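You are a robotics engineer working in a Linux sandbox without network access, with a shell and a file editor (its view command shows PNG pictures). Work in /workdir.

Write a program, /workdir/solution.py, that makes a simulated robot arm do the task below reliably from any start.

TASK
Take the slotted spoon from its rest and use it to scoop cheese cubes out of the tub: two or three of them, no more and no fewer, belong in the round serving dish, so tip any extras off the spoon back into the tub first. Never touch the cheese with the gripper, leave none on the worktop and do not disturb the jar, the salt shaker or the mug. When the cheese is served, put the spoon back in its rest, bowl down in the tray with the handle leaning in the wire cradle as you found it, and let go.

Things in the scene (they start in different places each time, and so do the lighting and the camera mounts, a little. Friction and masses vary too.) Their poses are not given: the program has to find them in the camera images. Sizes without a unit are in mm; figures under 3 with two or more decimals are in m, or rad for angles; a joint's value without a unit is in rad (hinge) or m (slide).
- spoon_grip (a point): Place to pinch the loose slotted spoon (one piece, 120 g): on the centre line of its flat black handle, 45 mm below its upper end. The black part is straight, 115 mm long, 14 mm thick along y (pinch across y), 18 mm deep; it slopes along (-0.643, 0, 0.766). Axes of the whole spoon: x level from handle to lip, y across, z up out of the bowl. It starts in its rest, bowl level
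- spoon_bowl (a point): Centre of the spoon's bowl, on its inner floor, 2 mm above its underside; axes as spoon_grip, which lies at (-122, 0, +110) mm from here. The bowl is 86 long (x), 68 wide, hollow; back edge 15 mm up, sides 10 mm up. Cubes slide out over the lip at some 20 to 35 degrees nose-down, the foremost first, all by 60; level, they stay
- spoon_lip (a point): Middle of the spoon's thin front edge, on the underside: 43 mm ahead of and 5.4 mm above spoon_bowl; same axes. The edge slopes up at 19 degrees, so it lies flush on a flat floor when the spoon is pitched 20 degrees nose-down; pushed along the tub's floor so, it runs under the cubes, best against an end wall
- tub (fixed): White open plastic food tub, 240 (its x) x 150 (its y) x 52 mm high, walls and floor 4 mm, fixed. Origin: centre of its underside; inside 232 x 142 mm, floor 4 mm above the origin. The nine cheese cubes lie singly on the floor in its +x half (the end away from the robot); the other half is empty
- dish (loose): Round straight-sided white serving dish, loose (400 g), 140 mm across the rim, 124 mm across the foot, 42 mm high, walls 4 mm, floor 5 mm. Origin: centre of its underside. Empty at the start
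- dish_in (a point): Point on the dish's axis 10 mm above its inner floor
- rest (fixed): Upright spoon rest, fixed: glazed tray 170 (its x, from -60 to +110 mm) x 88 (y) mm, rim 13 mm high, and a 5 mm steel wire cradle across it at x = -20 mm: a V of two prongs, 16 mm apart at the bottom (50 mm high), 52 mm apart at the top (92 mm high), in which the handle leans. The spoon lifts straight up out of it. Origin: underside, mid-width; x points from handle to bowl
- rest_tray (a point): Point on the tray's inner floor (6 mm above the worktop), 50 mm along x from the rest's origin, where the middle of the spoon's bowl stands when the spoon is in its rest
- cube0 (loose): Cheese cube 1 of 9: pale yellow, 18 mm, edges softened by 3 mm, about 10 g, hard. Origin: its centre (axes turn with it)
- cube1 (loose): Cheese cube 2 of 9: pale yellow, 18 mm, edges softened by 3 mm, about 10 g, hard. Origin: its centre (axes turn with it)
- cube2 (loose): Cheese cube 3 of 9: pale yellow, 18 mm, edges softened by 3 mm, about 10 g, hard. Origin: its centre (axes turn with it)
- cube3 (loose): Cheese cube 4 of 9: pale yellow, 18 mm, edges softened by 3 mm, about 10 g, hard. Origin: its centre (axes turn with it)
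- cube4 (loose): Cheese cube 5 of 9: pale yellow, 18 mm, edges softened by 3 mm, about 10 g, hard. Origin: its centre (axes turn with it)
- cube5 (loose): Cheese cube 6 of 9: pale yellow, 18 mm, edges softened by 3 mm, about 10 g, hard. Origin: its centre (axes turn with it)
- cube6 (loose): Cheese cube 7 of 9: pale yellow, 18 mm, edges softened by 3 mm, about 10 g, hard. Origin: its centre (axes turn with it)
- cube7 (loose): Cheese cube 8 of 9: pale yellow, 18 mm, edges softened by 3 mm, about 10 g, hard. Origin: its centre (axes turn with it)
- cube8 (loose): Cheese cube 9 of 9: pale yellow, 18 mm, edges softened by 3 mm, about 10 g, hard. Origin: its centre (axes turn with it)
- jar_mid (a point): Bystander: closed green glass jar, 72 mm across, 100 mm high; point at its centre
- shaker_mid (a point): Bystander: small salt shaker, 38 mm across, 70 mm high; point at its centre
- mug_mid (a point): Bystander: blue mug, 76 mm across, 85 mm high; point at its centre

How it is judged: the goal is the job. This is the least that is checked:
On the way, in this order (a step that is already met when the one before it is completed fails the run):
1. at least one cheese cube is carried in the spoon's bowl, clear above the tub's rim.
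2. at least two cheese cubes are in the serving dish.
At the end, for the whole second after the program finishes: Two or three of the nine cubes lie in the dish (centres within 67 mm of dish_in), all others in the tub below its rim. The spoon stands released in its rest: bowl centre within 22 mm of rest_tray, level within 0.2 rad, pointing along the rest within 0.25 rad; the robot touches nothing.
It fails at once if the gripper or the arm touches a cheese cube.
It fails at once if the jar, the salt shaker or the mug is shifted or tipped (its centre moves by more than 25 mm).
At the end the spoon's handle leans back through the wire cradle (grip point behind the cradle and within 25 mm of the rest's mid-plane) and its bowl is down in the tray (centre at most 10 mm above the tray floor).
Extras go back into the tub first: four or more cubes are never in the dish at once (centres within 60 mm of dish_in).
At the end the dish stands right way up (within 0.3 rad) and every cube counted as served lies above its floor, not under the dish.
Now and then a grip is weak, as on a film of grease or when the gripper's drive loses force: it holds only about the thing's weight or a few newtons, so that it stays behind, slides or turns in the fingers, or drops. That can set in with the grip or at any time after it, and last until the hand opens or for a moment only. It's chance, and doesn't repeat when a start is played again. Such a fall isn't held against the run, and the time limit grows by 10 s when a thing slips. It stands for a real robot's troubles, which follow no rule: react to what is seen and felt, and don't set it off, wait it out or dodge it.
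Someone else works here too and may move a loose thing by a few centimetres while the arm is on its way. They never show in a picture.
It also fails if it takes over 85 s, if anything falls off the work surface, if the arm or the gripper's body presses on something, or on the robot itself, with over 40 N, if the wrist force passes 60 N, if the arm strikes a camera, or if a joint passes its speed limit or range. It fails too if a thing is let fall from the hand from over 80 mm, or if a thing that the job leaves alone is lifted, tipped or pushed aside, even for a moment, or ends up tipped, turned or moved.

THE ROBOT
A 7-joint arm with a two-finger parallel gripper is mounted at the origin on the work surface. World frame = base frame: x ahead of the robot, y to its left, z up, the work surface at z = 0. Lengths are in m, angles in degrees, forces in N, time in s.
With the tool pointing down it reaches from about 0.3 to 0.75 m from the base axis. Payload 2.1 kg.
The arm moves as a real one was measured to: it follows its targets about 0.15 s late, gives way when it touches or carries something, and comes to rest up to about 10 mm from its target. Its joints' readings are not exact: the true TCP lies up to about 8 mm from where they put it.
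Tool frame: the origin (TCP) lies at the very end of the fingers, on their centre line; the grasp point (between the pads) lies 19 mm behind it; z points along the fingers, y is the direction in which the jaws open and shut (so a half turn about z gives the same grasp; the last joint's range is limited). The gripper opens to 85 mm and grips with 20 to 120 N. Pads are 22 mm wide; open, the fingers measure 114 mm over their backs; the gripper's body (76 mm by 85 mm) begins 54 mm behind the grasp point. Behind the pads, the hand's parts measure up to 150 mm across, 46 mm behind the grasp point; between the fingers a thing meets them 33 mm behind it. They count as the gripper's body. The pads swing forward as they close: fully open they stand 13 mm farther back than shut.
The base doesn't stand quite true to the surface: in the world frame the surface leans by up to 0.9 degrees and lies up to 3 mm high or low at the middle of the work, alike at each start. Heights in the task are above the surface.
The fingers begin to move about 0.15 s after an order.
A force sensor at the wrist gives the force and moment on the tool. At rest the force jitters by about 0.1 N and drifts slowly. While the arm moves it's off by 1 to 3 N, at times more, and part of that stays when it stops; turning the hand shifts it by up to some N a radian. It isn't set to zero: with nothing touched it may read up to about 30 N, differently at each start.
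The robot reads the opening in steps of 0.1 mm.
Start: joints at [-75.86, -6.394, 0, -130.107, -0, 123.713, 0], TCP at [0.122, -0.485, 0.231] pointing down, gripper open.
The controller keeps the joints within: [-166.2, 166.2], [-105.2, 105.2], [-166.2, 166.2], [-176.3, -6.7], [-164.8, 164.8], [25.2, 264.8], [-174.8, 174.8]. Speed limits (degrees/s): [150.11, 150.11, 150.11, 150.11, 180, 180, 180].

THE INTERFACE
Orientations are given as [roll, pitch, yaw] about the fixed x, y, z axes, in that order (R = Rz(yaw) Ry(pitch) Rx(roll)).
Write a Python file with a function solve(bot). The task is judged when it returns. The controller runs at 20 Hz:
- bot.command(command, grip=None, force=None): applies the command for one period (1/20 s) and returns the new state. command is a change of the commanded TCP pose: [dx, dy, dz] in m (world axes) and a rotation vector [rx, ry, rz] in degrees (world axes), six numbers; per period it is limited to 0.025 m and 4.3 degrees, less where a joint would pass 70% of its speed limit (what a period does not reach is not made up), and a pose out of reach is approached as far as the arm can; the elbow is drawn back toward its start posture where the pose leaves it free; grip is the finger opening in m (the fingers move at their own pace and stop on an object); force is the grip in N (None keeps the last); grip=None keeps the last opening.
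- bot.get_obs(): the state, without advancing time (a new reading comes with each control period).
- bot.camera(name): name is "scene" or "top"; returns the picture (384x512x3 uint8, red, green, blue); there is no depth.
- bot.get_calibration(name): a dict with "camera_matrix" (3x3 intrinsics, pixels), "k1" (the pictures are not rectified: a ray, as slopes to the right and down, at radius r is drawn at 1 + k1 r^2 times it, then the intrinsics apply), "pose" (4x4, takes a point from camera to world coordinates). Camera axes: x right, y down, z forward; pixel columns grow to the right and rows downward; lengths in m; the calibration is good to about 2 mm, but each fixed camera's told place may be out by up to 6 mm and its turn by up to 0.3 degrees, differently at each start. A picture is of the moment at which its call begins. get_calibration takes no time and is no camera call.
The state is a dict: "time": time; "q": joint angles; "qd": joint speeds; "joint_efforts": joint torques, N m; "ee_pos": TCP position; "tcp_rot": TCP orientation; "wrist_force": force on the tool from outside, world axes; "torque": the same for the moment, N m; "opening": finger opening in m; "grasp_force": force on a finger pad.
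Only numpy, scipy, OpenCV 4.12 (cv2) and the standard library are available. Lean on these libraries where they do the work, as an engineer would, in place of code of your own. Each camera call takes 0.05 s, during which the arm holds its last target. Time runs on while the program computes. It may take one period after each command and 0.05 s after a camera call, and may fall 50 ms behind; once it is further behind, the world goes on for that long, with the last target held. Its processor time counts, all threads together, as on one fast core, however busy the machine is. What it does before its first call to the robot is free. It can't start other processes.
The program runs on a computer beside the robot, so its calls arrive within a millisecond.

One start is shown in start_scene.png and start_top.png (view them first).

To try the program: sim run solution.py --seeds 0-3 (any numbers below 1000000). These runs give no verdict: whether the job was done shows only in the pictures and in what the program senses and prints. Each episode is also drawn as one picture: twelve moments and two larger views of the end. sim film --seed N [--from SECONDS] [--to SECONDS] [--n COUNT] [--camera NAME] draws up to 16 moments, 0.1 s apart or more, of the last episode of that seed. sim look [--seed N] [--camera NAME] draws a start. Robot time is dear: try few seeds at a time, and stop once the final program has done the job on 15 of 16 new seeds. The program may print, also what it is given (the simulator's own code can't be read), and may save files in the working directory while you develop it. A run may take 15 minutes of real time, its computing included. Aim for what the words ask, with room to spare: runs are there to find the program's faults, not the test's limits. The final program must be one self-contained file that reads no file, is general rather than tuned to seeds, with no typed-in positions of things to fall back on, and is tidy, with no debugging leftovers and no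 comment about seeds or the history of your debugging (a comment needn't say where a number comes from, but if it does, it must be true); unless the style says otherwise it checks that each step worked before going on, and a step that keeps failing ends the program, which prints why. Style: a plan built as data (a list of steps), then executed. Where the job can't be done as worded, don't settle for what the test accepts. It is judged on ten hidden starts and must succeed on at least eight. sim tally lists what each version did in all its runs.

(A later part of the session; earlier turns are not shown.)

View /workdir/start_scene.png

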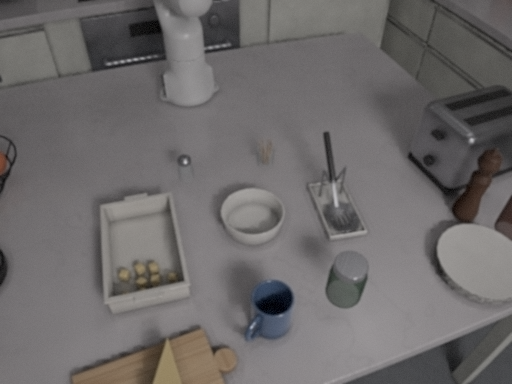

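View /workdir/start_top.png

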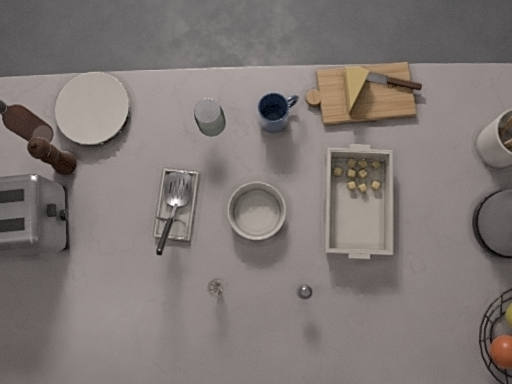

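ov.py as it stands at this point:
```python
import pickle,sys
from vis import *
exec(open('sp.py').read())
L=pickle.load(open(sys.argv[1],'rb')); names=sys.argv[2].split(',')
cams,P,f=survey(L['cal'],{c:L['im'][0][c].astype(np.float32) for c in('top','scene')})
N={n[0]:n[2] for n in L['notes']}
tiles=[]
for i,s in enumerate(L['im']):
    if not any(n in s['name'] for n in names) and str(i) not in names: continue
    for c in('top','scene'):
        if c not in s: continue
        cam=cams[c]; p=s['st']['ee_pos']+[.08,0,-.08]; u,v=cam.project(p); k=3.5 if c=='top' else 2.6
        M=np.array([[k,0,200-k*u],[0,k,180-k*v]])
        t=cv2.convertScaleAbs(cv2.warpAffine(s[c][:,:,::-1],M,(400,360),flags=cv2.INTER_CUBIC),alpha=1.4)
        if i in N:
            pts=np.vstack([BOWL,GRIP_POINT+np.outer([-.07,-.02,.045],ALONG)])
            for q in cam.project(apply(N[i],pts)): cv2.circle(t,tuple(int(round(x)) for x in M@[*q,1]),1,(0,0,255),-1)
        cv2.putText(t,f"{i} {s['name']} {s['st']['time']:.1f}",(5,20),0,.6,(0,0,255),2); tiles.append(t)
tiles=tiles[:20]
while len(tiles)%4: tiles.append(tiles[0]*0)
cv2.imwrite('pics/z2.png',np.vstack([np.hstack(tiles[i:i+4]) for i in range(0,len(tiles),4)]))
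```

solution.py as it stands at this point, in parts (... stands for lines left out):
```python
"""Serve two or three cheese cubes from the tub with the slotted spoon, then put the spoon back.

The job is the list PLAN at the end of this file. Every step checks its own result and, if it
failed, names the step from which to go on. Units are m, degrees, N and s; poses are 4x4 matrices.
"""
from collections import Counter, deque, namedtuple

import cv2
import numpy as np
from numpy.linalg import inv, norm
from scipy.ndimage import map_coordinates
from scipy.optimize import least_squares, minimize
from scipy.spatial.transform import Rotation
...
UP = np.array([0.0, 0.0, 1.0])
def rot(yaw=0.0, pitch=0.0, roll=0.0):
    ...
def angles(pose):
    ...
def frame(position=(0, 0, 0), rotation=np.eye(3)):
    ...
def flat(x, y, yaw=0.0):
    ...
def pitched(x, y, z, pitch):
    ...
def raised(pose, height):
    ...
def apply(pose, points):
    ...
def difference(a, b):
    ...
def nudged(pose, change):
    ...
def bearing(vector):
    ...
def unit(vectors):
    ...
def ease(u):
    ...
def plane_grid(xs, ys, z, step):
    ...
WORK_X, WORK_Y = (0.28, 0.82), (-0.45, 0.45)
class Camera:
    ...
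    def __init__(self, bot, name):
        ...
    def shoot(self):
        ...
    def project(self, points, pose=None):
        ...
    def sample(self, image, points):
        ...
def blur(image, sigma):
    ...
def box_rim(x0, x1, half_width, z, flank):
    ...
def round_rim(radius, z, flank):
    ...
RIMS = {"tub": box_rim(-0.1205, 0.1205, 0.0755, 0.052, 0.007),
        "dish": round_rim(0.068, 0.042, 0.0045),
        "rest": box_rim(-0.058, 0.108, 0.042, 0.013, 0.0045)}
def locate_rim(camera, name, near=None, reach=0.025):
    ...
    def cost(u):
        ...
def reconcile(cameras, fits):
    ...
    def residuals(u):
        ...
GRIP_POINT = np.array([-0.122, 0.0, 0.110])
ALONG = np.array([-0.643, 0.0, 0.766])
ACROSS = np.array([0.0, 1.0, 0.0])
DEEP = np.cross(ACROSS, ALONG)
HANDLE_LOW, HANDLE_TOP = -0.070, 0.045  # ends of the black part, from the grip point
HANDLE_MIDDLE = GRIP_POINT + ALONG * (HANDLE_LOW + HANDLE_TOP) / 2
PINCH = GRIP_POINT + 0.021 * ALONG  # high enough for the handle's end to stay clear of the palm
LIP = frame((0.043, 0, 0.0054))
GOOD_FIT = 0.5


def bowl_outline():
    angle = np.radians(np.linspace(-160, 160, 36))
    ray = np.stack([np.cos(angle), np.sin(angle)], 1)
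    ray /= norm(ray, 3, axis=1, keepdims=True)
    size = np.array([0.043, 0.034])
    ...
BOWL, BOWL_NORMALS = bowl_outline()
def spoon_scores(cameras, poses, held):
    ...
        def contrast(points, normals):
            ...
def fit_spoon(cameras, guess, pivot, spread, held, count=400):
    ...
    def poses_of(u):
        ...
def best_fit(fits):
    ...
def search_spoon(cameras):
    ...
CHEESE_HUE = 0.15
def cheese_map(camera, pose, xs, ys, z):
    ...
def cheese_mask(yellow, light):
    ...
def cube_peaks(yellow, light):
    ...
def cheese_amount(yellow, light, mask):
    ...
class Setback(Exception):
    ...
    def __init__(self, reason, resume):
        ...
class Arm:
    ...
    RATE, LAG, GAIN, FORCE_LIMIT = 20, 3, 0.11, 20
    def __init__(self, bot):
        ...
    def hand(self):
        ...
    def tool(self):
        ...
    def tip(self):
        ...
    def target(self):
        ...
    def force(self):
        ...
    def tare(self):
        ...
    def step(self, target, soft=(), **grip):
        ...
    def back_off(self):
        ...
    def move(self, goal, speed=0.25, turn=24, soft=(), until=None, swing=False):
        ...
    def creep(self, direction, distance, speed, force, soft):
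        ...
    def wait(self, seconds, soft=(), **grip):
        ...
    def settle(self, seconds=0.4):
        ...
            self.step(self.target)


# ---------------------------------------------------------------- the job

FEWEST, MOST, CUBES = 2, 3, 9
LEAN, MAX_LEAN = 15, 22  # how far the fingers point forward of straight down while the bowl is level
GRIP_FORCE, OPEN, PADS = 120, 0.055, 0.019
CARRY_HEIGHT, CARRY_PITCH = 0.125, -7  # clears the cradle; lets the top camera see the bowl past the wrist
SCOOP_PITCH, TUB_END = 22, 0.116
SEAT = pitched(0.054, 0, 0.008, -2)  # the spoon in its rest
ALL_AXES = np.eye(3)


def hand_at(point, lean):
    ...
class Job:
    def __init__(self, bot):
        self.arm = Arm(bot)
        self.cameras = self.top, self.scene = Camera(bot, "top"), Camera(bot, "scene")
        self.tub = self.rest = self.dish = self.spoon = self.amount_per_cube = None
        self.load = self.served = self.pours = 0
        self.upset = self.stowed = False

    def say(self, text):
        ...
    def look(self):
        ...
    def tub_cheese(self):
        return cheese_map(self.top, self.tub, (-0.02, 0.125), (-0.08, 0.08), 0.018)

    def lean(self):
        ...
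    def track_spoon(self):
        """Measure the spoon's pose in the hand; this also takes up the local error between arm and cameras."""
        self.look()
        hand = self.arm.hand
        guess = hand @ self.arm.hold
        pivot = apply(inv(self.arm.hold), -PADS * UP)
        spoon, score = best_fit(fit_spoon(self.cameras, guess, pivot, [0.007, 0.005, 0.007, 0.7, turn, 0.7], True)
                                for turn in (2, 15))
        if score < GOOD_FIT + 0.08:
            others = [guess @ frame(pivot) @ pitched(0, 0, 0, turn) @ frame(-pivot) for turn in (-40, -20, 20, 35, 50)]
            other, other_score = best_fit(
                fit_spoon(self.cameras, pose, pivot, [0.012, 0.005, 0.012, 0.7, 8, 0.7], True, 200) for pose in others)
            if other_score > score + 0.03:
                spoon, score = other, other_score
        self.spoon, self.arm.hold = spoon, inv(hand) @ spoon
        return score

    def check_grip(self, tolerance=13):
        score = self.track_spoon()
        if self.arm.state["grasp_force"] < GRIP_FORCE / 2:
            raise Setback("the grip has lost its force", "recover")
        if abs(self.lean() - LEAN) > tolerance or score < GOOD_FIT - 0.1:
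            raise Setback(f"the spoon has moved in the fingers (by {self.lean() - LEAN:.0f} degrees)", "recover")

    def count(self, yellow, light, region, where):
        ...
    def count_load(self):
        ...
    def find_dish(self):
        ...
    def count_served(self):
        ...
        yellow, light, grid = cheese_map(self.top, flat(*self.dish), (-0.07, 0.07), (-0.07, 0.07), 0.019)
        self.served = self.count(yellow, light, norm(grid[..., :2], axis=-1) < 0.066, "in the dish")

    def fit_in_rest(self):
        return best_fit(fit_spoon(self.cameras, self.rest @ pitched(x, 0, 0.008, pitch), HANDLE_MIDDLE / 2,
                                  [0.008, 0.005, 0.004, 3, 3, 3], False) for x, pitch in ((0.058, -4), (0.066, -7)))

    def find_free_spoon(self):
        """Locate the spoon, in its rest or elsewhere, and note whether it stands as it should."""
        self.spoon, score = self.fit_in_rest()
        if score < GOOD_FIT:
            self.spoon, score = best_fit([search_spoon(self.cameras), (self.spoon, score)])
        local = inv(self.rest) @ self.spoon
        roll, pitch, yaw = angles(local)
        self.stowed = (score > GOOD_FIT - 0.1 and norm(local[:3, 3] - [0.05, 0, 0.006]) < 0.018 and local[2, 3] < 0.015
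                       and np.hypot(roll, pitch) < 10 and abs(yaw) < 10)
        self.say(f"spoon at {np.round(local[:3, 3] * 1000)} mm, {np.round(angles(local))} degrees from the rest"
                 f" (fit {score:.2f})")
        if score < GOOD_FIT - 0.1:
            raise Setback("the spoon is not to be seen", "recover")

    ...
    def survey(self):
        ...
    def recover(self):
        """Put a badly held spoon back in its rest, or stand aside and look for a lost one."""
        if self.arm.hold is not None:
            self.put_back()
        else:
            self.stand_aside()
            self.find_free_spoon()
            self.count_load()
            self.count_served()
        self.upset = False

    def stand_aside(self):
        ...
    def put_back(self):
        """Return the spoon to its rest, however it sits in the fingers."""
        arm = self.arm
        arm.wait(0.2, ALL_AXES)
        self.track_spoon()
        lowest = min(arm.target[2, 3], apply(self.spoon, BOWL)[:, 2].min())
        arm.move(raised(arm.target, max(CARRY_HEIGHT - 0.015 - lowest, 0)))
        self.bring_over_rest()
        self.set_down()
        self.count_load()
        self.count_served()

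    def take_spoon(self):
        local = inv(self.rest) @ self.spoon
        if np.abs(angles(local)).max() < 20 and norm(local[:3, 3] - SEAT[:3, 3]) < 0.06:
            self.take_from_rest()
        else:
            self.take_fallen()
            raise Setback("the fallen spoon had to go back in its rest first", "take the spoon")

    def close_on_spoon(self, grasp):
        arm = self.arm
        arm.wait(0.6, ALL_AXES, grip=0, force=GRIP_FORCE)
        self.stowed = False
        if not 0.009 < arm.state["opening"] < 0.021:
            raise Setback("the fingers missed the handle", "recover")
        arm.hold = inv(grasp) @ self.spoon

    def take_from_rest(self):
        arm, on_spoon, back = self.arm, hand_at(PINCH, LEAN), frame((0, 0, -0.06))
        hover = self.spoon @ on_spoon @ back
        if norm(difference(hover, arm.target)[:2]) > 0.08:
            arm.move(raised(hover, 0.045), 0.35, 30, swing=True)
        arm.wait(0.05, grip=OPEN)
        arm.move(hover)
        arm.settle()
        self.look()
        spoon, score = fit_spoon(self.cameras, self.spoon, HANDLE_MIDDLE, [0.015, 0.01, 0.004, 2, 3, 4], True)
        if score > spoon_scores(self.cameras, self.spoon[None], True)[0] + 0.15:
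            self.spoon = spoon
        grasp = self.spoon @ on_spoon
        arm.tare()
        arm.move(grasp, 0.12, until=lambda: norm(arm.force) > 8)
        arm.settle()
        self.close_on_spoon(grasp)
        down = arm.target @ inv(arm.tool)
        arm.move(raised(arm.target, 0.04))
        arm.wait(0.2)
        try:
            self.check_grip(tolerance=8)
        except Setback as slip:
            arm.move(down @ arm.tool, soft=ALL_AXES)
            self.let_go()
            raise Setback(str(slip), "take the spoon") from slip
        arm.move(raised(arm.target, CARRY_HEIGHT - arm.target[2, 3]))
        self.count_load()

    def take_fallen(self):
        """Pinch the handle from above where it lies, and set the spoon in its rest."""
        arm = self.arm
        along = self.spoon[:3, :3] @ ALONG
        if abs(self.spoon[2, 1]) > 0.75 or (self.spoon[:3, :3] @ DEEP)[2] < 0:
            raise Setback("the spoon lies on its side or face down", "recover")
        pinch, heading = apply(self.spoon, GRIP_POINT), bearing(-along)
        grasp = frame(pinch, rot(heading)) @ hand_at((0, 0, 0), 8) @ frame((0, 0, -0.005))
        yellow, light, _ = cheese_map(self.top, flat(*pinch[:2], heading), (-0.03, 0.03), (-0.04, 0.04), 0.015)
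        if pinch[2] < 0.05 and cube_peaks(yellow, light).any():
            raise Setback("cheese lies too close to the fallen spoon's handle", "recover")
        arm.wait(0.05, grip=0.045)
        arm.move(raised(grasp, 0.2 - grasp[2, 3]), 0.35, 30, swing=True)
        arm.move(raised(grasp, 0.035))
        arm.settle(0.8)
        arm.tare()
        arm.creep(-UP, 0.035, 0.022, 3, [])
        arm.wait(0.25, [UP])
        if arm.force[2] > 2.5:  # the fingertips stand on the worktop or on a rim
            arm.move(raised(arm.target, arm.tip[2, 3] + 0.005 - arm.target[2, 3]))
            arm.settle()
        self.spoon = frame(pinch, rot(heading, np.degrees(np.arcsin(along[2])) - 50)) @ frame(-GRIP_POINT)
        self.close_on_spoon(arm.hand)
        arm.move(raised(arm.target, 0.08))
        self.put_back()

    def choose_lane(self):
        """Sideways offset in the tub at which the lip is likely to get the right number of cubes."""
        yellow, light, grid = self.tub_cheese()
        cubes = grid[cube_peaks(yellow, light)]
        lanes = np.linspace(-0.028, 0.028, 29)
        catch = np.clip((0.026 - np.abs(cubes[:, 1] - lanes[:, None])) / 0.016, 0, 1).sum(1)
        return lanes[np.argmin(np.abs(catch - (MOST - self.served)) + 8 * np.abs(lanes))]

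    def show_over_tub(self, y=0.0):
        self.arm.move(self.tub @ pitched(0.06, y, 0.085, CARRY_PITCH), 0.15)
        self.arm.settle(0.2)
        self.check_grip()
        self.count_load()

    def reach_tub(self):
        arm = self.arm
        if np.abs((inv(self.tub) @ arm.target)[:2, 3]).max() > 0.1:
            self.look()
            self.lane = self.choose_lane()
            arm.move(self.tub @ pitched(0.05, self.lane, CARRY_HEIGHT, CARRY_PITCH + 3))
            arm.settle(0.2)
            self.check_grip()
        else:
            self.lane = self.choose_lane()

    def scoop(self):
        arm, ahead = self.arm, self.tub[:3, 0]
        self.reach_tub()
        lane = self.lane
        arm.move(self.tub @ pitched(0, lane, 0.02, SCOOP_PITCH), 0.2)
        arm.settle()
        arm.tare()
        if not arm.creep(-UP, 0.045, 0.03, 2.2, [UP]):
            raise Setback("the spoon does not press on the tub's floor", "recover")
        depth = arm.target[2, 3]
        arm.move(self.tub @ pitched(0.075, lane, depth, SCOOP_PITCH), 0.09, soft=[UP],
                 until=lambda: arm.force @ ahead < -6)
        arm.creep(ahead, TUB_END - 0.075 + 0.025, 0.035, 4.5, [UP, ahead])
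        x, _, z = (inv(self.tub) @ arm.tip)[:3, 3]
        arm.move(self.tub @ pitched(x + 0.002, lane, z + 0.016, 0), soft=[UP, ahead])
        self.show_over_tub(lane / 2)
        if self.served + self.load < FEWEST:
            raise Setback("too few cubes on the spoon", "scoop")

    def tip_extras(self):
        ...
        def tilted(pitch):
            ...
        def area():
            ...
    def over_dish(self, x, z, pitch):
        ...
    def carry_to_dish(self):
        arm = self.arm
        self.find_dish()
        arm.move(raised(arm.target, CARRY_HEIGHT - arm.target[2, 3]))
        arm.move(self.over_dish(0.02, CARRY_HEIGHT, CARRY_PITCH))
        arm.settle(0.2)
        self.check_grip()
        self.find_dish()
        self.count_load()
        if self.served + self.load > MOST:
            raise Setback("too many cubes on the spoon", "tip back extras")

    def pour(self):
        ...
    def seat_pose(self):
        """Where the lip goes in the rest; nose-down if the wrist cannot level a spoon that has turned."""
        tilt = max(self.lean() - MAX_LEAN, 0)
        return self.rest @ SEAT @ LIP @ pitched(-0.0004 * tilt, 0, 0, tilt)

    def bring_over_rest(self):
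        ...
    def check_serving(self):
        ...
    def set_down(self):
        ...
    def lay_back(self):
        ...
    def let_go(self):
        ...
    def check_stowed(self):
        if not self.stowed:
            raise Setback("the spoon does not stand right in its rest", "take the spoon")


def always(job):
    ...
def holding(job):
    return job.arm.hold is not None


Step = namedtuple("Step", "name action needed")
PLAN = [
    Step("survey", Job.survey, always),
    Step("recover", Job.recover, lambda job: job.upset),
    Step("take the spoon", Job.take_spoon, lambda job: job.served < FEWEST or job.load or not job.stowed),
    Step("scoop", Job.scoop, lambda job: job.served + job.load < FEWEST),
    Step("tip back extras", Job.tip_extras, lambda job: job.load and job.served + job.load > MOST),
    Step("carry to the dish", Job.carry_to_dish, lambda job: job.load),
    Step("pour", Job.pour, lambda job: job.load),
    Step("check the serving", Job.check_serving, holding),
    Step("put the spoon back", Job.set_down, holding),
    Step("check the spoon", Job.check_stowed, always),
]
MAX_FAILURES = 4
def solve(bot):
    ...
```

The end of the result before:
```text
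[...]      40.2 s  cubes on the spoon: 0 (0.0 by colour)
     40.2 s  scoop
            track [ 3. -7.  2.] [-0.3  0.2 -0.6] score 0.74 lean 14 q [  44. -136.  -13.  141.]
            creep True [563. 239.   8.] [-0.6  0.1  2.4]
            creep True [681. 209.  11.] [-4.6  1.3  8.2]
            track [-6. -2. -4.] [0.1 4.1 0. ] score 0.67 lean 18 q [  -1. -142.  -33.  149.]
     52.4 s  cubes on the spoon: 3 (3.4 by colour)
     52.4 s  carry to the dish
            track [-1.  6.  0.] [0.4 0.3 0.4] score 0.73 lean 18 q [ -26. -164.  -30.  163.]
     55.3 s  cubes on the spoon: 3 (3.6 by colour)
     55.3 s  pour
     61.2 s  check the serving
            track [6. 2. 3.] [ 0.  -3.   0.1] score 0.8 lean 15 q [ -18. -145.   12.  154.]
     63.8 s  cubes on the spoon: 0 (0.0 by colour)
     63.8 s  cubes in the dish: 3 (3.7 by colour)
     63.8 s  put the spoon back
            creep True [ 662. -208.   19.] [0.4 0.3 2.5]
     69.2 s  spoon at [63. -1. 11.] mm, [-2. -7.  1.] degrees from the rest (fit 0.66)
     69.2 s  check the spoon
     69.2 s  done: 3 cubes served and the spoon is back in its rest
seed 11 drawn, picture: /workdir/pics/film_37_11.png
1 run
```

```bash
cd /workdir; python3 - <<'E'
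import pickle,glob,numpy as np
for f in sorted(glob.glob('/workdir/data/r*.pkl')):
    L=pickle.load(open(f,'rb'))
    w=[round(s['time'],1) for s in L['s'] if s['opening']<.0145 and s['grasp_force']<60]
    if len(w)>3: print(f,len(w),w[:8],w[-1])
E
python3 ov.py data/r64348_1.pkl 2,3,4,5,6,7
```

View /workdir/pics/z2.png

```text
/workdir/data/r64348_1.pkl 313 [7.8, 15.1, 15.2, 15.2, 15.3, 15.3, 15.4, 15.4] 31.6
/workdir/data/r67792_1.pkl 156 [30.3, 30.4, 30.4, 30.5, 30.5, 30.6, 30.6, 30.7] 38.4
/workdir/data/r67792_2.pkl 223 [30.2, 30.2, 30.3, 30.3, 30.4, 30.4, 30.5, 30.5] 42.4
/workdir/data/r75108_0.pkl 5 [7.6, 7.6, 7.7, 7.7, 7.8] 7.8
/workdir/data/r81875_1.pkl 4 [6.8, 6.9, 6.9, 7.0] 7.0
/workdir/data/r89439_1.pkl 87 [68.1, 68.2, 68.2, 68.2, 68.3, 68.3, 68.4, 68.5] 72.6
/workdir/data/r89439_2.pkl 225 [6.6, 6.6, 6.7, 6.7, 6.8, 6.8, 9.3, 9.4] 21.1
/workdir/data/r89439_3.pkl 293 [30.5, 30.6, 30.6, 30.7, 30.7, 30.8, 30.8, 30.9] 46.0
/workdir/data/r94194_1.pkl 35 [5.9, 6.0, 6.0, 6.1, 6.1, 6.2, 6.2, 6.3] 7.8
/workdir/data/r94622_1.pkl 7 [10.4, 10.8, 10.8, 10.9, 10.9, 11.0, 11.0] 11.0
/workdir/data/r94622_2.pkl 7 [10.4, 10.8, 10.8, 10.9, 10.9, 11.0, 11.0] 11.0
/workdir/data/r94622_3.pkl 7 [10.2, 10.2, 10.3, 10.3, 10.4, 10.4, 10.5] 10.5
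```

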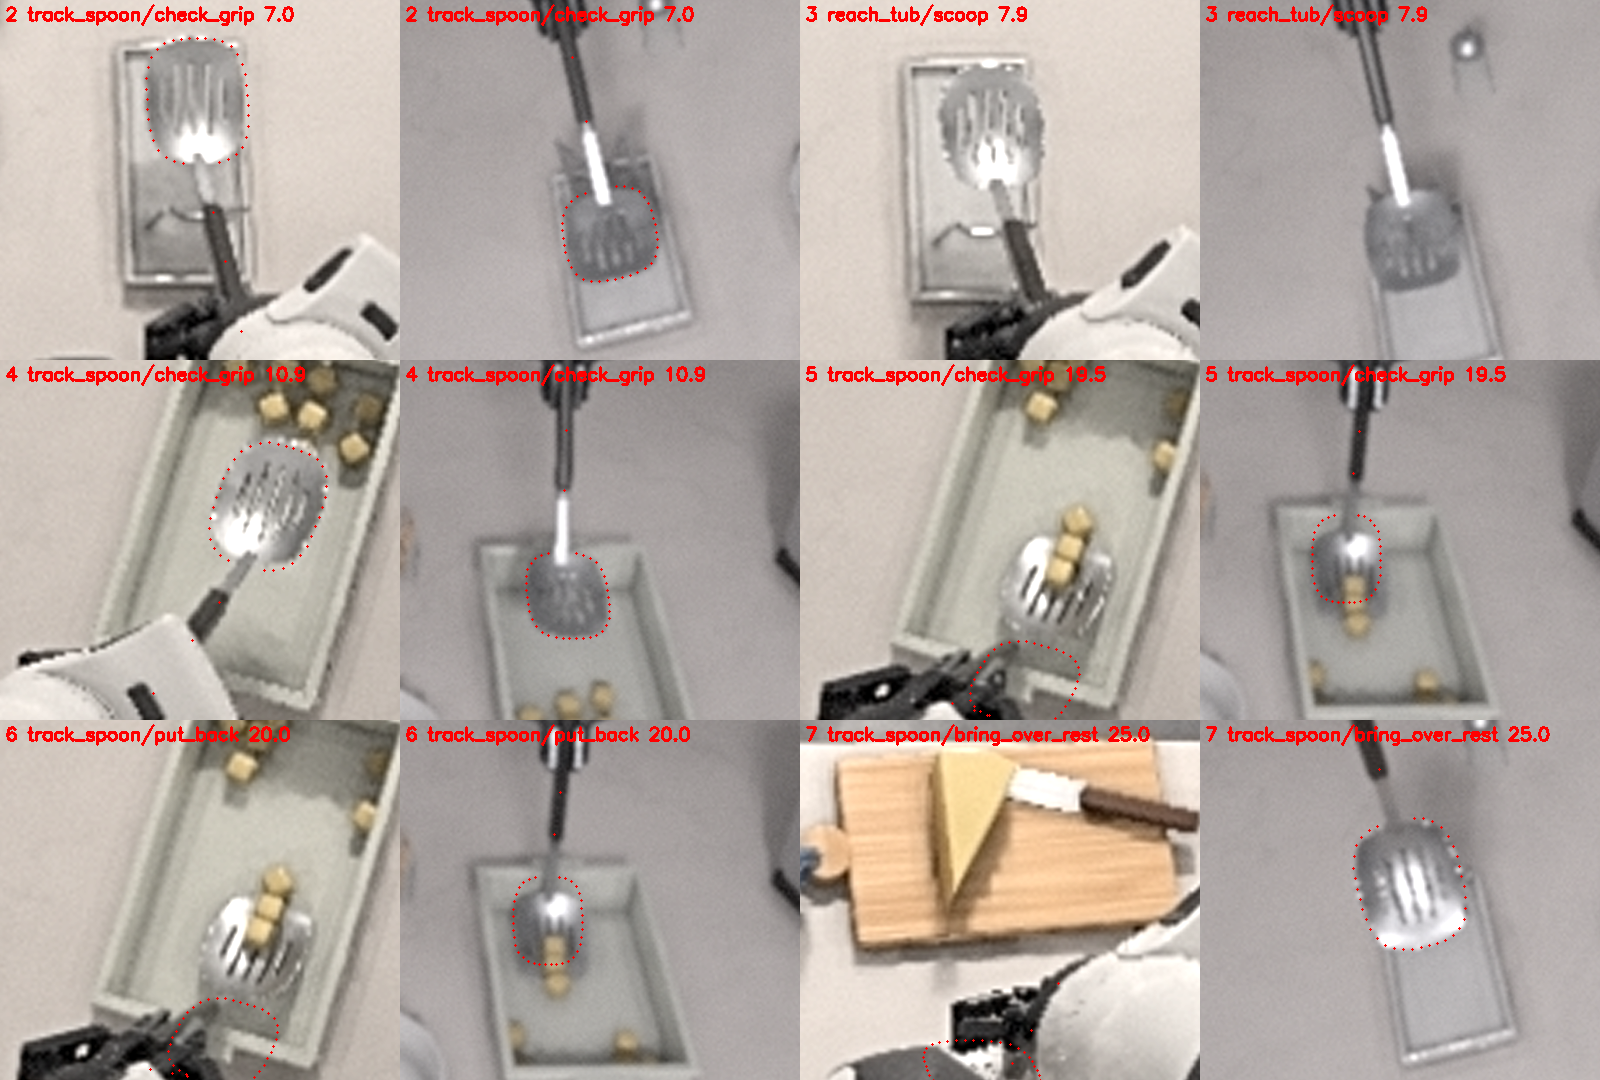

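```bash
cd /workdir; python3 - <<'E'
s=open('solution.py').read()
s=s.replace("pitched(-0.0004 * tilt","pitched(-0.0006 * tilt")
a=s.index("    def take_spoon(self)"); b=s.index("    def close_on_spoon")
s=s[:a]+s[b:]
s=s.replace("    def take_from_rest(self):\n",'    def take_spoon(self):\n        """Pinch the handle in the rest; lift a little and make sure the spoon follows before lifting it out."""\n')
s=s.replace("    def find_free_spoon(self):",'''    def spoon_in_rest(self):
        local = inv(self.rest) @ self.spoon
        return np.abs(angles(local)).max() < 20 and norm(local[:3, 3] - SEAT[:3, 3]) < 0.06

    def find_free_spoon(self):''')
s=s.replace("""        arm.move(raised(arm.target, 0.08))
        self.put_back()
""","""        arm.move(raised(arm.target, 0.08))
        self.put_back()
        if not self.spoon_in_rest():
            raise Setback("the spoon did not stay in its rest", "recover")
""")
s=s.replace("""    Step("take the spoon", Job""","""    Step("pick up the fallen spoon", Job.take_fallen, lambda job: not job.spoon_in_rest()),
    Step("take the spoon", Job""")
s=s.replace('raise Setback(str(slip), "take the spoon")','raise Setback(str(slip), "pick up the fallen spoon")').replace('right in its rest", "take the spoon")','right in its rest", "pick up the fallen spoon")')
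s=s.replace("(-0.02, 0.125), (-0.08, 0.08), 0.018","(-0.1, 0.125), (-0.08, 0.08), 0.018")
a=s.index("    def choose_lane"); b=s.index("    def show_over_tub")
s=s[:a]+'''    def choose_lane(self):
        """Where in the tub to put the lip down so that it lands on no cube and gets the right number."""
        self.look()
        yellow, light, grid = self.tub_cheese()
        cubes = grid[cube_peaks(yellow, light)]
        lanes = np.linspace(-0.028, 0.028, 29)
        offsets = np.abs(cubes[:, 1] - lanes[:, None])
        behind = cubes[:, 0] < -0.012
        catch = np.clip((0.026 - offsets[:, ~behind]) / 0.016, 0, 1).sum(1)
        blocked = (offsets[:, behind] < 0.04).sum(1)
        best = np.argmin(np.abs(catch - (MOST - self.served)) + blocked + 8 * np.abs(lanes))
        nearest = cubes[offsets[best] < 0.045, 0].min(initial=TUB_END)
        return np.clip(nearest - 0.025, -0.025, 0), lanes[best]

'''+s[b:]
a=s.index("    def reach_tub"); b=s.index("        arm.settle()\n        arm.tare()\n        if not arm.creep(-UP, 0.045")
s=s[:a]+'''    def reach_tub(self, y=0.0):
        arm = self.arm
        if np.abs((inv(self.tub) @ arm.target)[:2, 3]).max() > 0.1:
            arm.move(self.tub @ pitched(0.05, y, CARRY_HEIGHT, CARRY_PITCH + 3))
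            arm.settle(0.2)
            self.check_grip()

    def scoop(self):
        """Feel for the floor, slide the lip to the end wall, and level the spoon there."""
        arm, ahead = self.arm, self.tub[:3, 0]
        start, lane = self.choose_lane()
        self.reach_tub(lane)
        arm.move(self.tub @ pitched(start, lane, 0.02, SCOOP_PITCH), 0.2)
'''+s[b:]
s=s.replace("""        arm.move(self.tub @ pitched(0.075, lane""","""        arm.move(self.tub @ pitched(TUB_END - 0.04, lane""").replace("TUB_END - 0.075 + 0.025","0.065")
s=s.replace("""        arm.move(raised(arm.target, CARRY_HEIGHT - arm.target[2, 3]))
        self.count_load()
""","""        self.count_load()
        arm.move(raised(arm.target, CARRY_HEIGHT - arm.target[2, 3]))
""")
s=s.replace("""        self.load = self.served = self.pours = 0
        self.upset = self.stowed = False
""","""        self.load = self.served = 0  # cubes on the spoon and in the dish
        self.pours = 0
        self.upset = False  # the spoon has slipped or is lost
        self.stowed = False  # it was last seen standing properly in its rest
""")
s=s.replace("GRIP_FORCE, OPEN, PADS = 120, 0.055, 0.019\n","GRIP_FORCE, OPEN = 120, 0.055\nPADS = 0.019  # from the grasp point to the TCP\n")
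s=s.replace("GOOD_FIT = 0.5\n","GOOD_FIT, POOR_FIT = 0.58, 0.4  # scores: below the first search wider, below the second distrust\n")
s=s.replace("GOOD_FIT + 0.08","GOOD_FIT").replace("GOOD_FIT - 0.1","POOR_FIT")
s=s.replace("        if score < GOOD_FIT:\n            self.spoon, score = best_fit([search","        if score < GOOD_FIT - 0.05:\n            self.spoon, score = best_fit([search")
s=s.replace("""The job is the list PLAN at the end of this file. Every step checks its own result and, if it
failed, names the step from which to go on.""","""The job is the list PLAN at the end of this file. Each step's result is checked by sight or touch; a
failed check names the step from which to go on.""")
s=s.replace(" Units are m, degrees, N and s; poses are 4x4 matrices.","\nUnits are m, degrees, N and s; poses are 4x4 matrices.")
open('solution.py','w').write(s)
E
awk 'length>120' solution.py; sed -n '/^# -* the job/,$p' solution.py
```

```text
# ---------------------------------------------------------------- the job

FEWEST, MOST, CUBES = 2, 3, 9
LEAN, MAX_LEAN = 15, 22  # how far the fingers point forward of straight down while the bowl is level
GRIP_FORCE, OPEN = 120, 0.055
PADS = 0.019  # from the grasp point to the TCP
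CARRY_HEIGHT, CARRY_PITCH = 0.125, -7  # clears the cradle; lets the top camera see the bowl past the wrist
SCOOP_PITCH, TUB_END = 22, 0.116
SEAT = pitched(0.054, 0, 0.008, -2)  # the spoon in its rest
ALL_AXES = np.eye(3)


def hand_at(point, lean):
    """Hand pose that has the given point between its pads."""
    return frame(point, rot(0, -lean, 180)) @ frame((0, 0, PADS))


class Job:
    def __init__(self, bot):
        self.arm = Arm(bot)
        self.cameras = self.top, self.scene = Camera(bot, "top"), Camera(bot, "scene")
        self.tub = self.rest = self.dish = self.spoon = self.amount_per_cube = None
        self.load = self.served = 0  # cubes on the spoon and in the dish
        self.pours = 0
        self.upset = False  # the spoon has slipped or is lost
        self.stowed = False  # it was last seen standing properly in its rest

    def say(self, text):
        print(f"{self.arm.state['time']:5.1f} s  {text}")

    # ------------ looking

    def look(self):
        self.scene.shoot()
        self.top.shoot()

    def tub_cheese(self):
        return cheese_map(self.top, self.tub, (-0.1, 0.125), (-0.08, 0.08), 0.018)

    def lean(self):
        """The fingers' lean on the held spoon."""
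        fingers = self.arm.hold[2, :3]
        return np.degrees(np.arctan2(fingers[0], -fingers[2]))

    def track_spoon(self):
        """Measure the spoon's pose in the hand; this also takes up the local error between arm and cameras."""
        self.look()
        hand = self.arm.hand
        guess = hand @ self.arm.hold
        pivot = apply(inv(self.arm.hold), -PADS * UP)
        spoon, score = best_fit(fit_spoon(self.cameras, guess, pivot, [0.007, 0.005, 0.007, 0.7, turn, 0.7], True)
                                for turn in (2, 15))
        if score < GOOD_FIT:
            others = [guess @ frame(pivot) @ pitched(0, 0, 0, turn) @ frame(-pivot) for turn in (-40, -20, 20, 35, 50)]
            other, other_score = best_fit(
                fit_spoon(self.cameras, pose, pivot, [0.012, 0.005, 0.012, 0.7, 8, 0.7], True, 200) for pose in others)
            if other_score > score + 0.03:
                spoon, score = other, other_score
        self.spoon, self.arm.hold = spoon, inv(hand) @ spoon
        return score

    def check_grip(self, tolerance=13):
        score = self.track_spoon()
        if self.arm.state["grasp_force"] < GRIP_FORCE / 2:
            raise Setback("the grip has lost its force", "recover")
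        if abs(self.lean() - LEAN) > tolerance or score < POOR_FIT:
            raise Setback(f"the spoon has moved in the fingers (by {self.lean() - LEAN:.0f} degrees)", "recover")

    def count(self, yellow, light, region, where):
        """Count cubes by their peaks; the rougher amount of yellow guards against peaks that have merged."""
        amount = cheese_amount(yellow, light, cheese_mask(yellow, light) & region) / self.amount_per_cube
        cubes = max(int((cube_peaks(yellow, light) & region).sum()), round(amount / 1.15))
        self.say(f"cubes {where}: {cubes} ({amount:.1f} by colour)")
        return cubes

    def count_load(self):
        """Cubes in the bowl: only cheese that both cameras see at the bowl's height counts."""
        (yellow, light, grid), aslant = (cheese_map(camera, self.spoon, (-0.05, 0.058), (-0.045, 0.045), 0.016)
                                         for camera in self.cameras)
        bowl = norm(grid[..., :2] / [0.052, 0.039], 3, axis=-1) < 1
        self.load = self.count(yellow, light, bowl & cheese_mask(*aslant[:2]), "on the spoon")

    def find_dish(self):
        place, score = locate_rim(self.top, "dish", self.dish, 0.07)
        if score > 0.4:
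            self.dish = place

    def count_served(self):
        self.find_dish()
        yellow, light, grid = cheese_map(self.top, flat(*self.dish), (-0.07, 0.07), (-0.07, 0.07), 0.019)
        self.served = self.count(yellow, light, norm(grid[..., :2], axis=-1) < 0.066, "in the dish")

    def fit_in_rest(self):
        return best_fit(fit_spoon(self.cameras, self.rest @ pitched(x, 0, 0.008, pitch), HANDLE_MIDDLE / 2,
                                  [0.008, 0.005, 0.004, 3, 3, 3], False) for x, pitch in ((0.058, -4), (0.066, -7)))

    def spoon_in_rest(self):
        local = inv(self.rest) @ self.spoon
        return np.abs(angles(local)).max() < 20 and norm(local[:3, 3] - SEAT[:3, 3]) < 0.06

    def find_free_spoon(self):
        """Locate the spoon, in its rest or elsewhere, and note whether it stands as it should."""
        self.spoon, score = self.fit_in_rest()
        if score < GOOD_FIT - 0.05:
            self.spoon, score = best_fit([search_spoon(self.cameras), (self.spoon, score)])
        local = inv(self.rest) @ self.spoon
        roll, pitch, yaw = angles(local)
        self.stowed = (score > POOR_FIT and norm(local[:3, 3] - [0.05, 0, 0.006]) < 0.018 and local[2, 3] < 0.015
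                       and np.hypot(roll, pitch) < 10 and abs(yaw) < 10)
        self.say(f"spoon at {np.round(local[:3, 3] * 1000)} mm, {np.round(angles(local))} degrees from the rest"
                 f" (fit {score:.2f})")
        if score < POOR_FIT:
            raise Setback("the spoon is not to be seen", "recover")

    # ------------ steps

    def survey(self):
        self.look()
        above = {name: locate_rim(self.top, name) for name in RIMS}
        for name, (_, score) in above.items():
            if score < 0.45:
                raise Setback(f"the {name} is not to be seen", "survey")
        above = {name: place for name, (place, _) in above.items()}
        aslant = {name: locate_rim(self.scene, name, place)[0] for name, place in above.items()}
        places = reconcile(self.cameras, (above, aslant))
        self.tub, self.rest, self.dish = flat(*places["tub"]), flat(*places["rest"]), places["dish"]
        yellow, light, _ = self.tub_cheese()
        self.amount_per_cube = cheese_amount(yellow, light, cheese_mask(yellow, light)) / CUBES
        if self.amount_per_cube == 0:
            raise Setback("no cheese is to be seen", "survey")
        self.find_free_spoon()

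    def recover(self):
        """Put a badly held spoon back in its rest, or stand aside and look for a lost one."""
        if self.arm.hold is not None:
            self.put_back()
        else:
            self.stand_aside()
            self.find_free_spoon()
            self.count_load()
            self.count_served()
        self.upset = False

    def stand_aside(self):
        arm = self.arm
        arm.wait(0.3, ALL_AXES, grip=0.035)
        arm.move(raised(arm.target, max(0.22 - arm.target[2, 3], 0)))
        side = np.copysign(55, arm.target[1, 3])
        arm.move(flat(0, 0, side) @ frame((0.45, 0, 0.24), rot(-side / 2, 0, 180)), 0.35, swing=True)
        self.look()

    def put_back(self):
        """Return the spoon to its rest, however it sits in the fingers."""
        arm = self.arm
        arm.wait(0.2, ALL_AXES)
        self.track_spoon()
        lowest = min(arm.target[2, 3], apply(self.spoon, BOWL)[:, 2].min())
        arm.move(raised(arm.target, max(CARRY_HEIGHT - 0.015 - lowest, 0)))
        self.bring_over_rest()
        self.set_down()
        self.count_load()
        self.count_served()

    def close_on_spoon(self, grasp):
        arm = self.arm
        arm.wait(0.6, ALL_AXES, grip=0, force=GRIP_FORCE)
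        self.stowed = False
        if not 0.009 < arm.state["opening"] < 0.021:
            raise Setback("the fingers missed the handle", "recover")
        arm.hold = inv(grasp) @ self.spoon

    def take_spoon(self):
        """Pinch the handle in the rest; lift a little and make sure the spoon follows before lifting it out."""
        arm, on_spoon, back = self.arm, hand_at(PINCH, LEAN), frame((0, 0, -0.06))
        hover = self.spoon @ on_spoon @ back
        if norm(difference(hover, arm.target)[:2]) > 0.08:
            arm.move(raised(hover, 0.045), 0.35, 30, swing=True)
        arm.wait(0.05, grip=OPEN)
        arm.move(hover)
        arm.settle()
        self.look()
        spoon, score = fit_spoon(self.cameras, self.spoon, HANDLE_MIDDLE, [0.015, 0.01, 0.004, 2, 3, 4], True)
        if score > spoon_scores(self.cameras, self.spoon[None], True)[0] + 0.15:
            self.spoon = spoon
        grasp = self.spoon @ on_spoon
        arm.tare()
        arm.move(grasp, 0.12, until=lambda: norm(arm.force) > 8)
        arm.settle()
        self.close_on_spoon(grasp)
        down = arm.target @ inv(arm.tool)
        arm.move(raised(arm.target, 0.04))
        arm.wait(0.2)
        try:
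            self.check_grip(tolerance=8)
        except Setback as slip:
            arm.move(down @ arm.tool, soft=ALL_AXES)
            self.let_go()
            raise Setback(str(slip), "pick up the fallen spoon") from slip
        self.count_load()
        arm.move(raised(arm.target, CARRY_HEIGHT - arm.target[2, 3]))

    def take_fallen(self):
        """Pinch the handle from above where it lies, and set the spoon in its rest."""
        arm = self.arm
        along = self.spoon[:3, :3] @ ALONG
        if abs(self.spoon[2, 1]) > 0.75 or (self.spoon[:3, :3] @ DEEP)[2] < 0:
            raise Setback("the spoon lies on its side or face down", "recover")
        pinch, heading = apply(self.spoon, GRIP_POINT), bearing(-along)
        grasp = frame(pinch, rot(heading)) @ hand_at((0, 0, 0), 8) @ frame((0, 0, -0.005))
        yellow, light, _ = cheese_map(self.top, flat(*pinch[:2], heading), (-0.03, 0.03), (-0.04, 0.04), 0.015)
        if pinch[2] < 0.05 and cube_peaks(yellow, light).any():
            raise Setback("cheese lies too close to the fallen spoon's handle", "recover")
        arm.wait(0.05, grip=0.045)
        arm.move(raised(grasp, 0.2 - grasp[2, 3]), 0.35, 30, swing=True)
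        arm.move(raised(grasp, 0.035))
        arm.settle(0.8)
        arm.tare()
        arm.creep(-UP, 0.035, 0.022, 3, [])
        arm.wait(0.25, [UP])
        if arm.force[2] > 2.5:  # the fingertips stand on the worktop or on a rim
            arm.move(raised(arm.target, arm.tip[2, 3] + 0.005 - arm.target[2, 3]))
            arm.settle()
        self.spoon = frame(pinch, rot(heading, np.degrees(np.arcsin(along[2])) - 50)) @ frame(-GRIP_POINT)
        self.close_on_spoon(arm.hand)
        arm.move(raised(arm.target, 0.08))
        self.put_back()
        if not self.spoon_in_rest():
            raise Setback("the spoon did not stay in its rest", "recover")

    def choose_lane(self):
        """Where in the tub to put the lip down so that it lands on no cube and gets the right number."""
        self.look()
        yellow, light, grid = self.tub_cheese()
        cubes = grid[cube_peaks(yellow, light)]
        lanes = np.linspace(-0.028, 0.028, 29)
        offsets = np.abs(cubes[:, 1] - lanes[:, None])
        behind = cubes[:, 0] < -0.012
        catch = np.clip((0.026 - offsets[:, ~behind]) / 0.016, 0, 1).sum(1)
        blocked = (offsets[:, behind] < 0.04).sum(1)
        best = np.argmin(np.abs(catch - (MOST - self.served)) + blocked + 8 * np.abs(lanes))
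        nearest = cubes[offsets[best] < 0.045, 0].min(initial=TUB_END)
        return np.clip(nearest - 0.025, -0.025, 0), lanes[best]

    def show_over_tub(self, y=0.0):
        self.arm.move(self.tub @ pitched(0.06, y, 0.085, CARRY_PITCH), 0.15)
        self.arm.settle(0.2)
        self.check_grip()
        self.count_load()

    def reach_tub(self, y=0.0):
        arm = self.arm
        if np.abs((inv(self.tub) @ arm.target)[:2, 3]).max() > 0.1:
            arm.move(self.tub @ pitched(0.05, y, CARRY_HEIGHT, CARRY_PITCH + 3))
            arm.settle(0.2)
            self.check_grip()

    def scoop(self):
        """Feel for the floor, slide the lip to the end wall, and level the spoon there."""
        arm, ahead = self.arm, self.tub[:3, 0]
        start, lane = self.choose_lane()
        self.reach_tub(lane)
        arm.move(self.tub @ pitched(start, lane, 0.02, SCOOP_PITCH), 0.2)
        arm.settle()
        arm.tare()
        if not arm.creep(-UP, 0.045, 0.03, 2.2, [UP]):
            raise Setback("the spoon does not press on the tub's floor", "recover")
        depth = arm.target[2, 3]
        arm.move(self.tub @ pitched(TUB_END - 0.04, lane, depth, SCOOP_PITCH), 0.09, soft=[UP],
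                 until=lambda: arm.force @ ahead < -6)
        arm.creep(ahead, 0.065, 0.035, 4.5, [UP, ahead])
        x, _, z = (inv(self.tub) @ arm.tip)[:3, 3]
        arm.move(self.tub @ pitched(x + 0.002, lane, z + 0.016, 0), soft=[UP, ahead])
        self.show_over_tub(lane / 2)
        if self.served + self.load < FEWEST:
            raise Setback("too few cubes on the spoon", "scoop")

    def tip_extras(self):
        """Tilt slowly over the tub, watching the bowl, and level it as soon as enough cheese has left."""
        arm = self.arm

        def tilted(pitch):
            return self.tub @ pitched(0.035, 0, 0.04, pitch)

        def area():
            self.scene.shoot()
            yellow, light, _ = cheese_map(self.scene, arm.hand @ arm.hold, (-0.045, 0.048), (-0.04, 0.04), 0.014)
            return cheese_mask(yellow, light).sum()

        self.reach_tub()
        arm.move(tilted(10), 0.15)
        arm.wait(0.2)
        full = area()
        for pitch in np.arange(10, 44, 0.35):
            arm.step(tilted(pitch))
            if area() < full * (MOST - self.served + 0.35) / self.load:
                break
        for back in (1.5, 3.5, 5.5, 7.5, 9.5, 11, 12):
            arm.step(tilted(pitch - back))
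        self.show_over_tub()
        if self.served + self.load > MOST:
            raise Setback("still too many cubes on the spoon", "tip back extras")
        if self.served + self.load < FEWEST:
            raise Setback("too many cubes slid off", "scoop")

    def over_dish(self, x, z, pitch):
        return flat(*self.dish[:2]) @ pitched(x, 0, z, pitch)

    def carry_to_dish(self):
        arm = self.arm
        self.find_dish()
        arm.move(raised(arm.target, CARRY_HEIGHT - arm.target[2, 3]))
        arm.move(self.over_dish(0.02, CARRY_HEIGHT, CARRY_PITCH))
        arm.settle(0.2)
        self.check_grip()
        self.find_dish()
        self.count_load()
        if self.served + self.load > MOST:
            raise Setback("too many cubes on the spoon", "tip back extras")

    def pour(self):
        arm = self.arm
        arm.move(self.over_dish(0.005, 0.052, 12), 0.15)
        arm.move(self.over_dish(0, 0.028, min(41 + 8 * self.pours, 55)), turn=20)
        arm.wait(0.5)
        arm.move(self.over_dish(0, CARRY_HEIGHT, 20), turn=20)
        self.pours += 1

    def seat_pose(self):
        """Where the lip goes in the rest; nose-down if the wrist cannot level a spoon that has turned."""
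        tilt = max(self.lean() - MAX_LEAN, 0)
        return self.rest @ SEAT @ LIP @ pitched(-0.0006 * tilt, 0, 0, tilt)

    def bring_over_rest(self):
        self.arm.move(raised(self.seat_pose(), CARRY_HEIGHT - 0.015))
        self.arm.settle()
        return self.track_spoon()

    def check_serving(self):
        if self.bring_over_rest() < POOR_FIT:
            raise Setback("the spoon is not where the hand should have it", "recover")
        self.count_load()
        self.count_served()
        if self.load or self.served < FEWEST:
            self.check_grip()
            raise Setback("the serving is not complete", "scoop")

    def set_down(self):
        arm, seat = self.arm, self.seat_pose()
        if norm(difference(seat, arm.target)[:2]) > 0.015:
            arm.move(raised(seat, arm.target[2, 3] - seat[2, 3]))
        arm.move(raised(seat, 0.016), 0.14)
        arm.settle(0.8)
        arm.tare()
        arm.creep(-UP, 0.04, 0.03, 2.2, [UP])
        if self.lean() > MAX_LEAN + 8:
            self.lay_back()
        self.let_go()

    def lay_back(self):
        """Let a nose-down spoon pivot in a light grip, about its lip, until the handle is in the cradle."""
        arm, start = self.arm, self.arm.target
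        pinch = apply(inv(arm.tool), -PADS * UP)
        change = difference(self.rest @ SEAT @ LIP, start)
        arm.wait(0.2, ALL_AXES, force=20)
        for u in np.linspace(0, 1, 2 * arm.RATE):
            pivoted = nudged(start, change * ease(u))
            arm.step(frame(apply(pivoted, pinch) - apply(start, pinch)) @ start, [UP])
        arm.wait(0.3, [UP])

    def let_go(self):
        arm = self.arm
        arm.hold = None
        arm.wait(0.55, ALL_AXES, grip=OPEN)
        arm.move(arm.target @ frame((0, 0, -0.07)))
        aside = np.copysign(9, arm.target[1, 3] - self.dish[1])
        arm.move(flat(0, 0, aside) @ frame(-0.035 * self.rest[:3, 0]) @ arm.target)
        self.look()
        self.find_free_spoon()

    def check_stowed(self):
        if not self.stowed:
            raise Setback("the spoon does not stand right in its rest", "pick up the fallen spoon")


def always(job):
    return True


def holding(job):
    return job.arm.hold is not None


Step = namedtuple("Step", "name action needed")
PLAN = [
    Step("survey", Job.survey, always),
    Step("recover", Job.recover, lambda job: job.upset),
    Step("pick up the fallen spoon", Job.take_fallen, lambda job: not job.spoon_in_rest()),
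    Step("take the spoon", Job.take_spoon, lambda job: job.served < FEWEST or job.load or not job.stowed),
    Step("scoop", Job.scoop, lambda job: job.served + job.load < FEWEST),
    Step("tip back extras", Job.tip_extras, lambda job: job.load and job.served + job.load > MOST),
    Step("carry to the dish", Job.carry_to_dish, lambda job: job.load),
    Step("pour", Job.pour, lambda job: job.load),
    Step("check the serving", Job.check_serving, holding),
    Step("put the spoon back", Job.set_down, holding),
    Step("check the spoon", Job.check_stowed, always),
]
MAX_FAILURES = 4


def solve(bot):
    job, failures, index = Job(bot), Counter(), 0
    names = [step.name for step in PLAN]
    while index < len(PLAN):
        step = PLAN[index]
        try:
            if step.needed(job):
                job.say(step.name)
                step.action(job)
            index += 1
        except Setback as setback:
            failures[step.name] += 1
            job.say(f"'{step.name}' failed: {setback}")
            if failures[step.name] == MAX_FAILURES:
                job.say(f"giving up: '{step.name}' failed {MAX_FAILURES} times")
                return
            job.upset = setback.resume == "recover"
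            index = names.index(setback.resume)
    job.say(f"done: {job.served} cubes served and the spoon is back in its rest")
```

```bash
cd /workdir; python3 - <<'E'
s=open('solution.py').read()
s=s.replace("""        self.served = self.count(yellow, light, norm(grid[..., :2], axis=-1) < 0.066, "in the dish")
""","""        seen = self.count(yellow, light, norm(grid[..., :2], axis=-1) < 0.066, "in the dish")
        self.served = max(self.served, seen)  # cubes may be hidden, but they never leave the dish
""")
s=s.replace("""    job.say(f"done: {job.served} cubes served and the spoon is back in its rest")""","""    outcome = "done" if job.served <= MOST else "too many served"
    job.say(f"{outcome}: {job.served} cubes in the dish and the spoon is back in its rest")""")
s=s.replace('"pick up the fallen spoon"','"fetch the spoon if it fell"')
open('solution.py','w').write(s)
E
sim run solution.py --seeds 100-103 > r1.txt; sim run solution.py --seeds 104-107 >> r1.txt; grep -E "^seed|peaks|failed|done|giving|many|tip back|spoon at|rror" r1.txt
```

```text
seed 100: ran (38.78 s, 0.88 s of it while the program computed)
  peaks (forces smoothed over 0.04 s; joint_speed as a share of its limit): {'wrist_N': 15.06, 'joint_speed': 0.36}
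      0.0 s  spoon at [59. -4. 12.] mm, [-3. -6.  1.] degrees from the rest (fit 0.70)
     37.3 s  spoon at [60. -6. 13.] mm, [-4. -6. -1.] degrees from the rest (fit 0.69)
     37.3 s  done: 3 cubes in the dish and the spoon is back in its rest
seed 101: ran (39.55 s, 1.1 s of it while the program computed)
  peaks (forces smoothed over 0.04 s; joint_speed as a share of its limit): {'wrist_N': 14.36, 'joint_speed': 0.39}
      0.0 s  spoon at [61. -3.  4.] mm, [ 1. -5. -2.] degrees from the rest (fit 0.72)
     38.0 s  spoon at [60. -5.  5.] mm, [ 0. -4. -3.] degrees from the rest (fit 0.62)
     38.0 s  done: 3 cubes in the dish and the spoon is back in its rest
seed 102: ran (39.88 s, 1.07 s of it while the program computed)
  peaks (forces smoothed over 0.04 s; joint_speed as a share of its limit): {'wrist_N': 13.55, 'joint_speed': 0.39}; upsets: ['dish was moved 26 mm at 2.9 s']
      0.0 s  spoon at [60. -1.  3.] mm, [ 4. -5. -4.] degrees from the rest (fit 0.68)
     38.4 s  spoon at [59.  2.  2.] mm, [ 3. -4. -1.] degrees from the rest (fit 0.68)
     38.4 s  done: 2 cubes in the dish and the spoon is back in its rest
seed 103: ran (49.1 s, 1.25 s of it while the program computed)
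  peaks (forces smoothed over 0.04 s; joint_speed as a share of its limit): {'wrist_N': 14.62, 'joint_speed': 0.34}; upsets: ['dish was moved 18 mm at 2.4 s']
      0.0 s  spoon at [58.  4.  2.] mm, [ 2. -4. -1.] degrees from the rest (fit 0.76)
     11.7 s  spoon at [61.  6.  4.] mm, [ 3. -6.  0.] degrees from the rest (fit 0.74)
     11.7 s  'take the spoon' failed: the grip has lost its force
     47.6 s  spoon at [59.  4.  2.] mm, [ 3. -4. -2.] degrees from the rest (fit 0.77)
     47.6 s  done: 3 cubes in the dish and the spoon is back in its rest
seed 100 drawn, picture: /workdir/pics/film_41_100.png
seed 101 drawn, picture: /workdir/pics/film_41_101.png
seed 102 drawn, picture: /workdir/pics/film_41_102.png
seed 103 drawn, picture: /workdir/pics/film_41_103.png
seed 104: ran (38.55 s, 0.9 s of it while the program computed)
  peaks (forces smoothed over 0.04 s; joint_speed as a share of its limit): {'wrist_N': 14.19, 'joint_speed': 0.35}
      0.0 s  spoon at [60. -3.  7.] mm, [-2. -5.  0.] degrees from the rest (fit 0.80)
     37.0 s  spoon at [59. -4.  7.] mm, [-3. -5.  0.] degrees from the rest (fit 0.83)
     37.0 s  done: 3 cubes in the dish and the spoon is back in its rest
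seed 105: ran (38.84 s, 0.89 s of it while the program computed)
  peaks (forces smoothed over 0.04 s; joint_speed as a share of its limit): {'wrist_N': 13.95, 'joint_speed': 0.36}
      0.0 s  spoon at [58. -1.  6.] mm, [ 0. -5. -1.] degrees from the rest (fit 0.69)
     37.3 s  spoon at [58. -4.  5.] mm, [-1. -5. -2.] degrees from the rest (fit 0.72)
     37.3 s  done: 3 cubes in the dish and the spoon is back in its rest
seed 106: ran (38.53 s, 0.88 s of it while the program computed)
  peaks (forces smoothed over 0.04 s; joint_speed as a share of its limit): {'wrist_N': 13.89, 'joint_speed': 0.36}
      0.0 s  spoon at [59.  2.  6.] mm, [-3. -5.  3.] degrees from the rest (fit 0.72)
     37.0 s  spoon at [59.  2.  8.] mm, [-2. -5.  2.] degrees from the rest (fit 0.73)
     37.0 s  done: 3 cubes in the dish and the spoon is back in its rest
seed 107: ran (40.42 s, 1.07 s of it while the program computed)
  peaks (forces smoothed over 0.04 s; joint_speed as a share of its limit): {'wrist_N': 13.62, 'joint_speed': 0.37}
      0.0 s  spoon at [60. -4.  4.] mm, [ 3. -4. -4.] degrees from the rest (fit 0.67)
     38.9 s  spoon at [61. -5.  7.] mm, [ 2. -6. -4.] degrees from the rest (fit 0.65)
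     38.9 s  done: 3 cubes in the dish and the spoon is back in its rest
seed 104 drawn, picture: /workdir/pics/film_45_104.png
seed 105 drawn, picture: /workdir/pics/film_45_105.png
seed 106 drawn, picture: /workdir/pics/film_45_106.png
seed 107 drawn, picture: /workdir/pics/film_45_107.png
```

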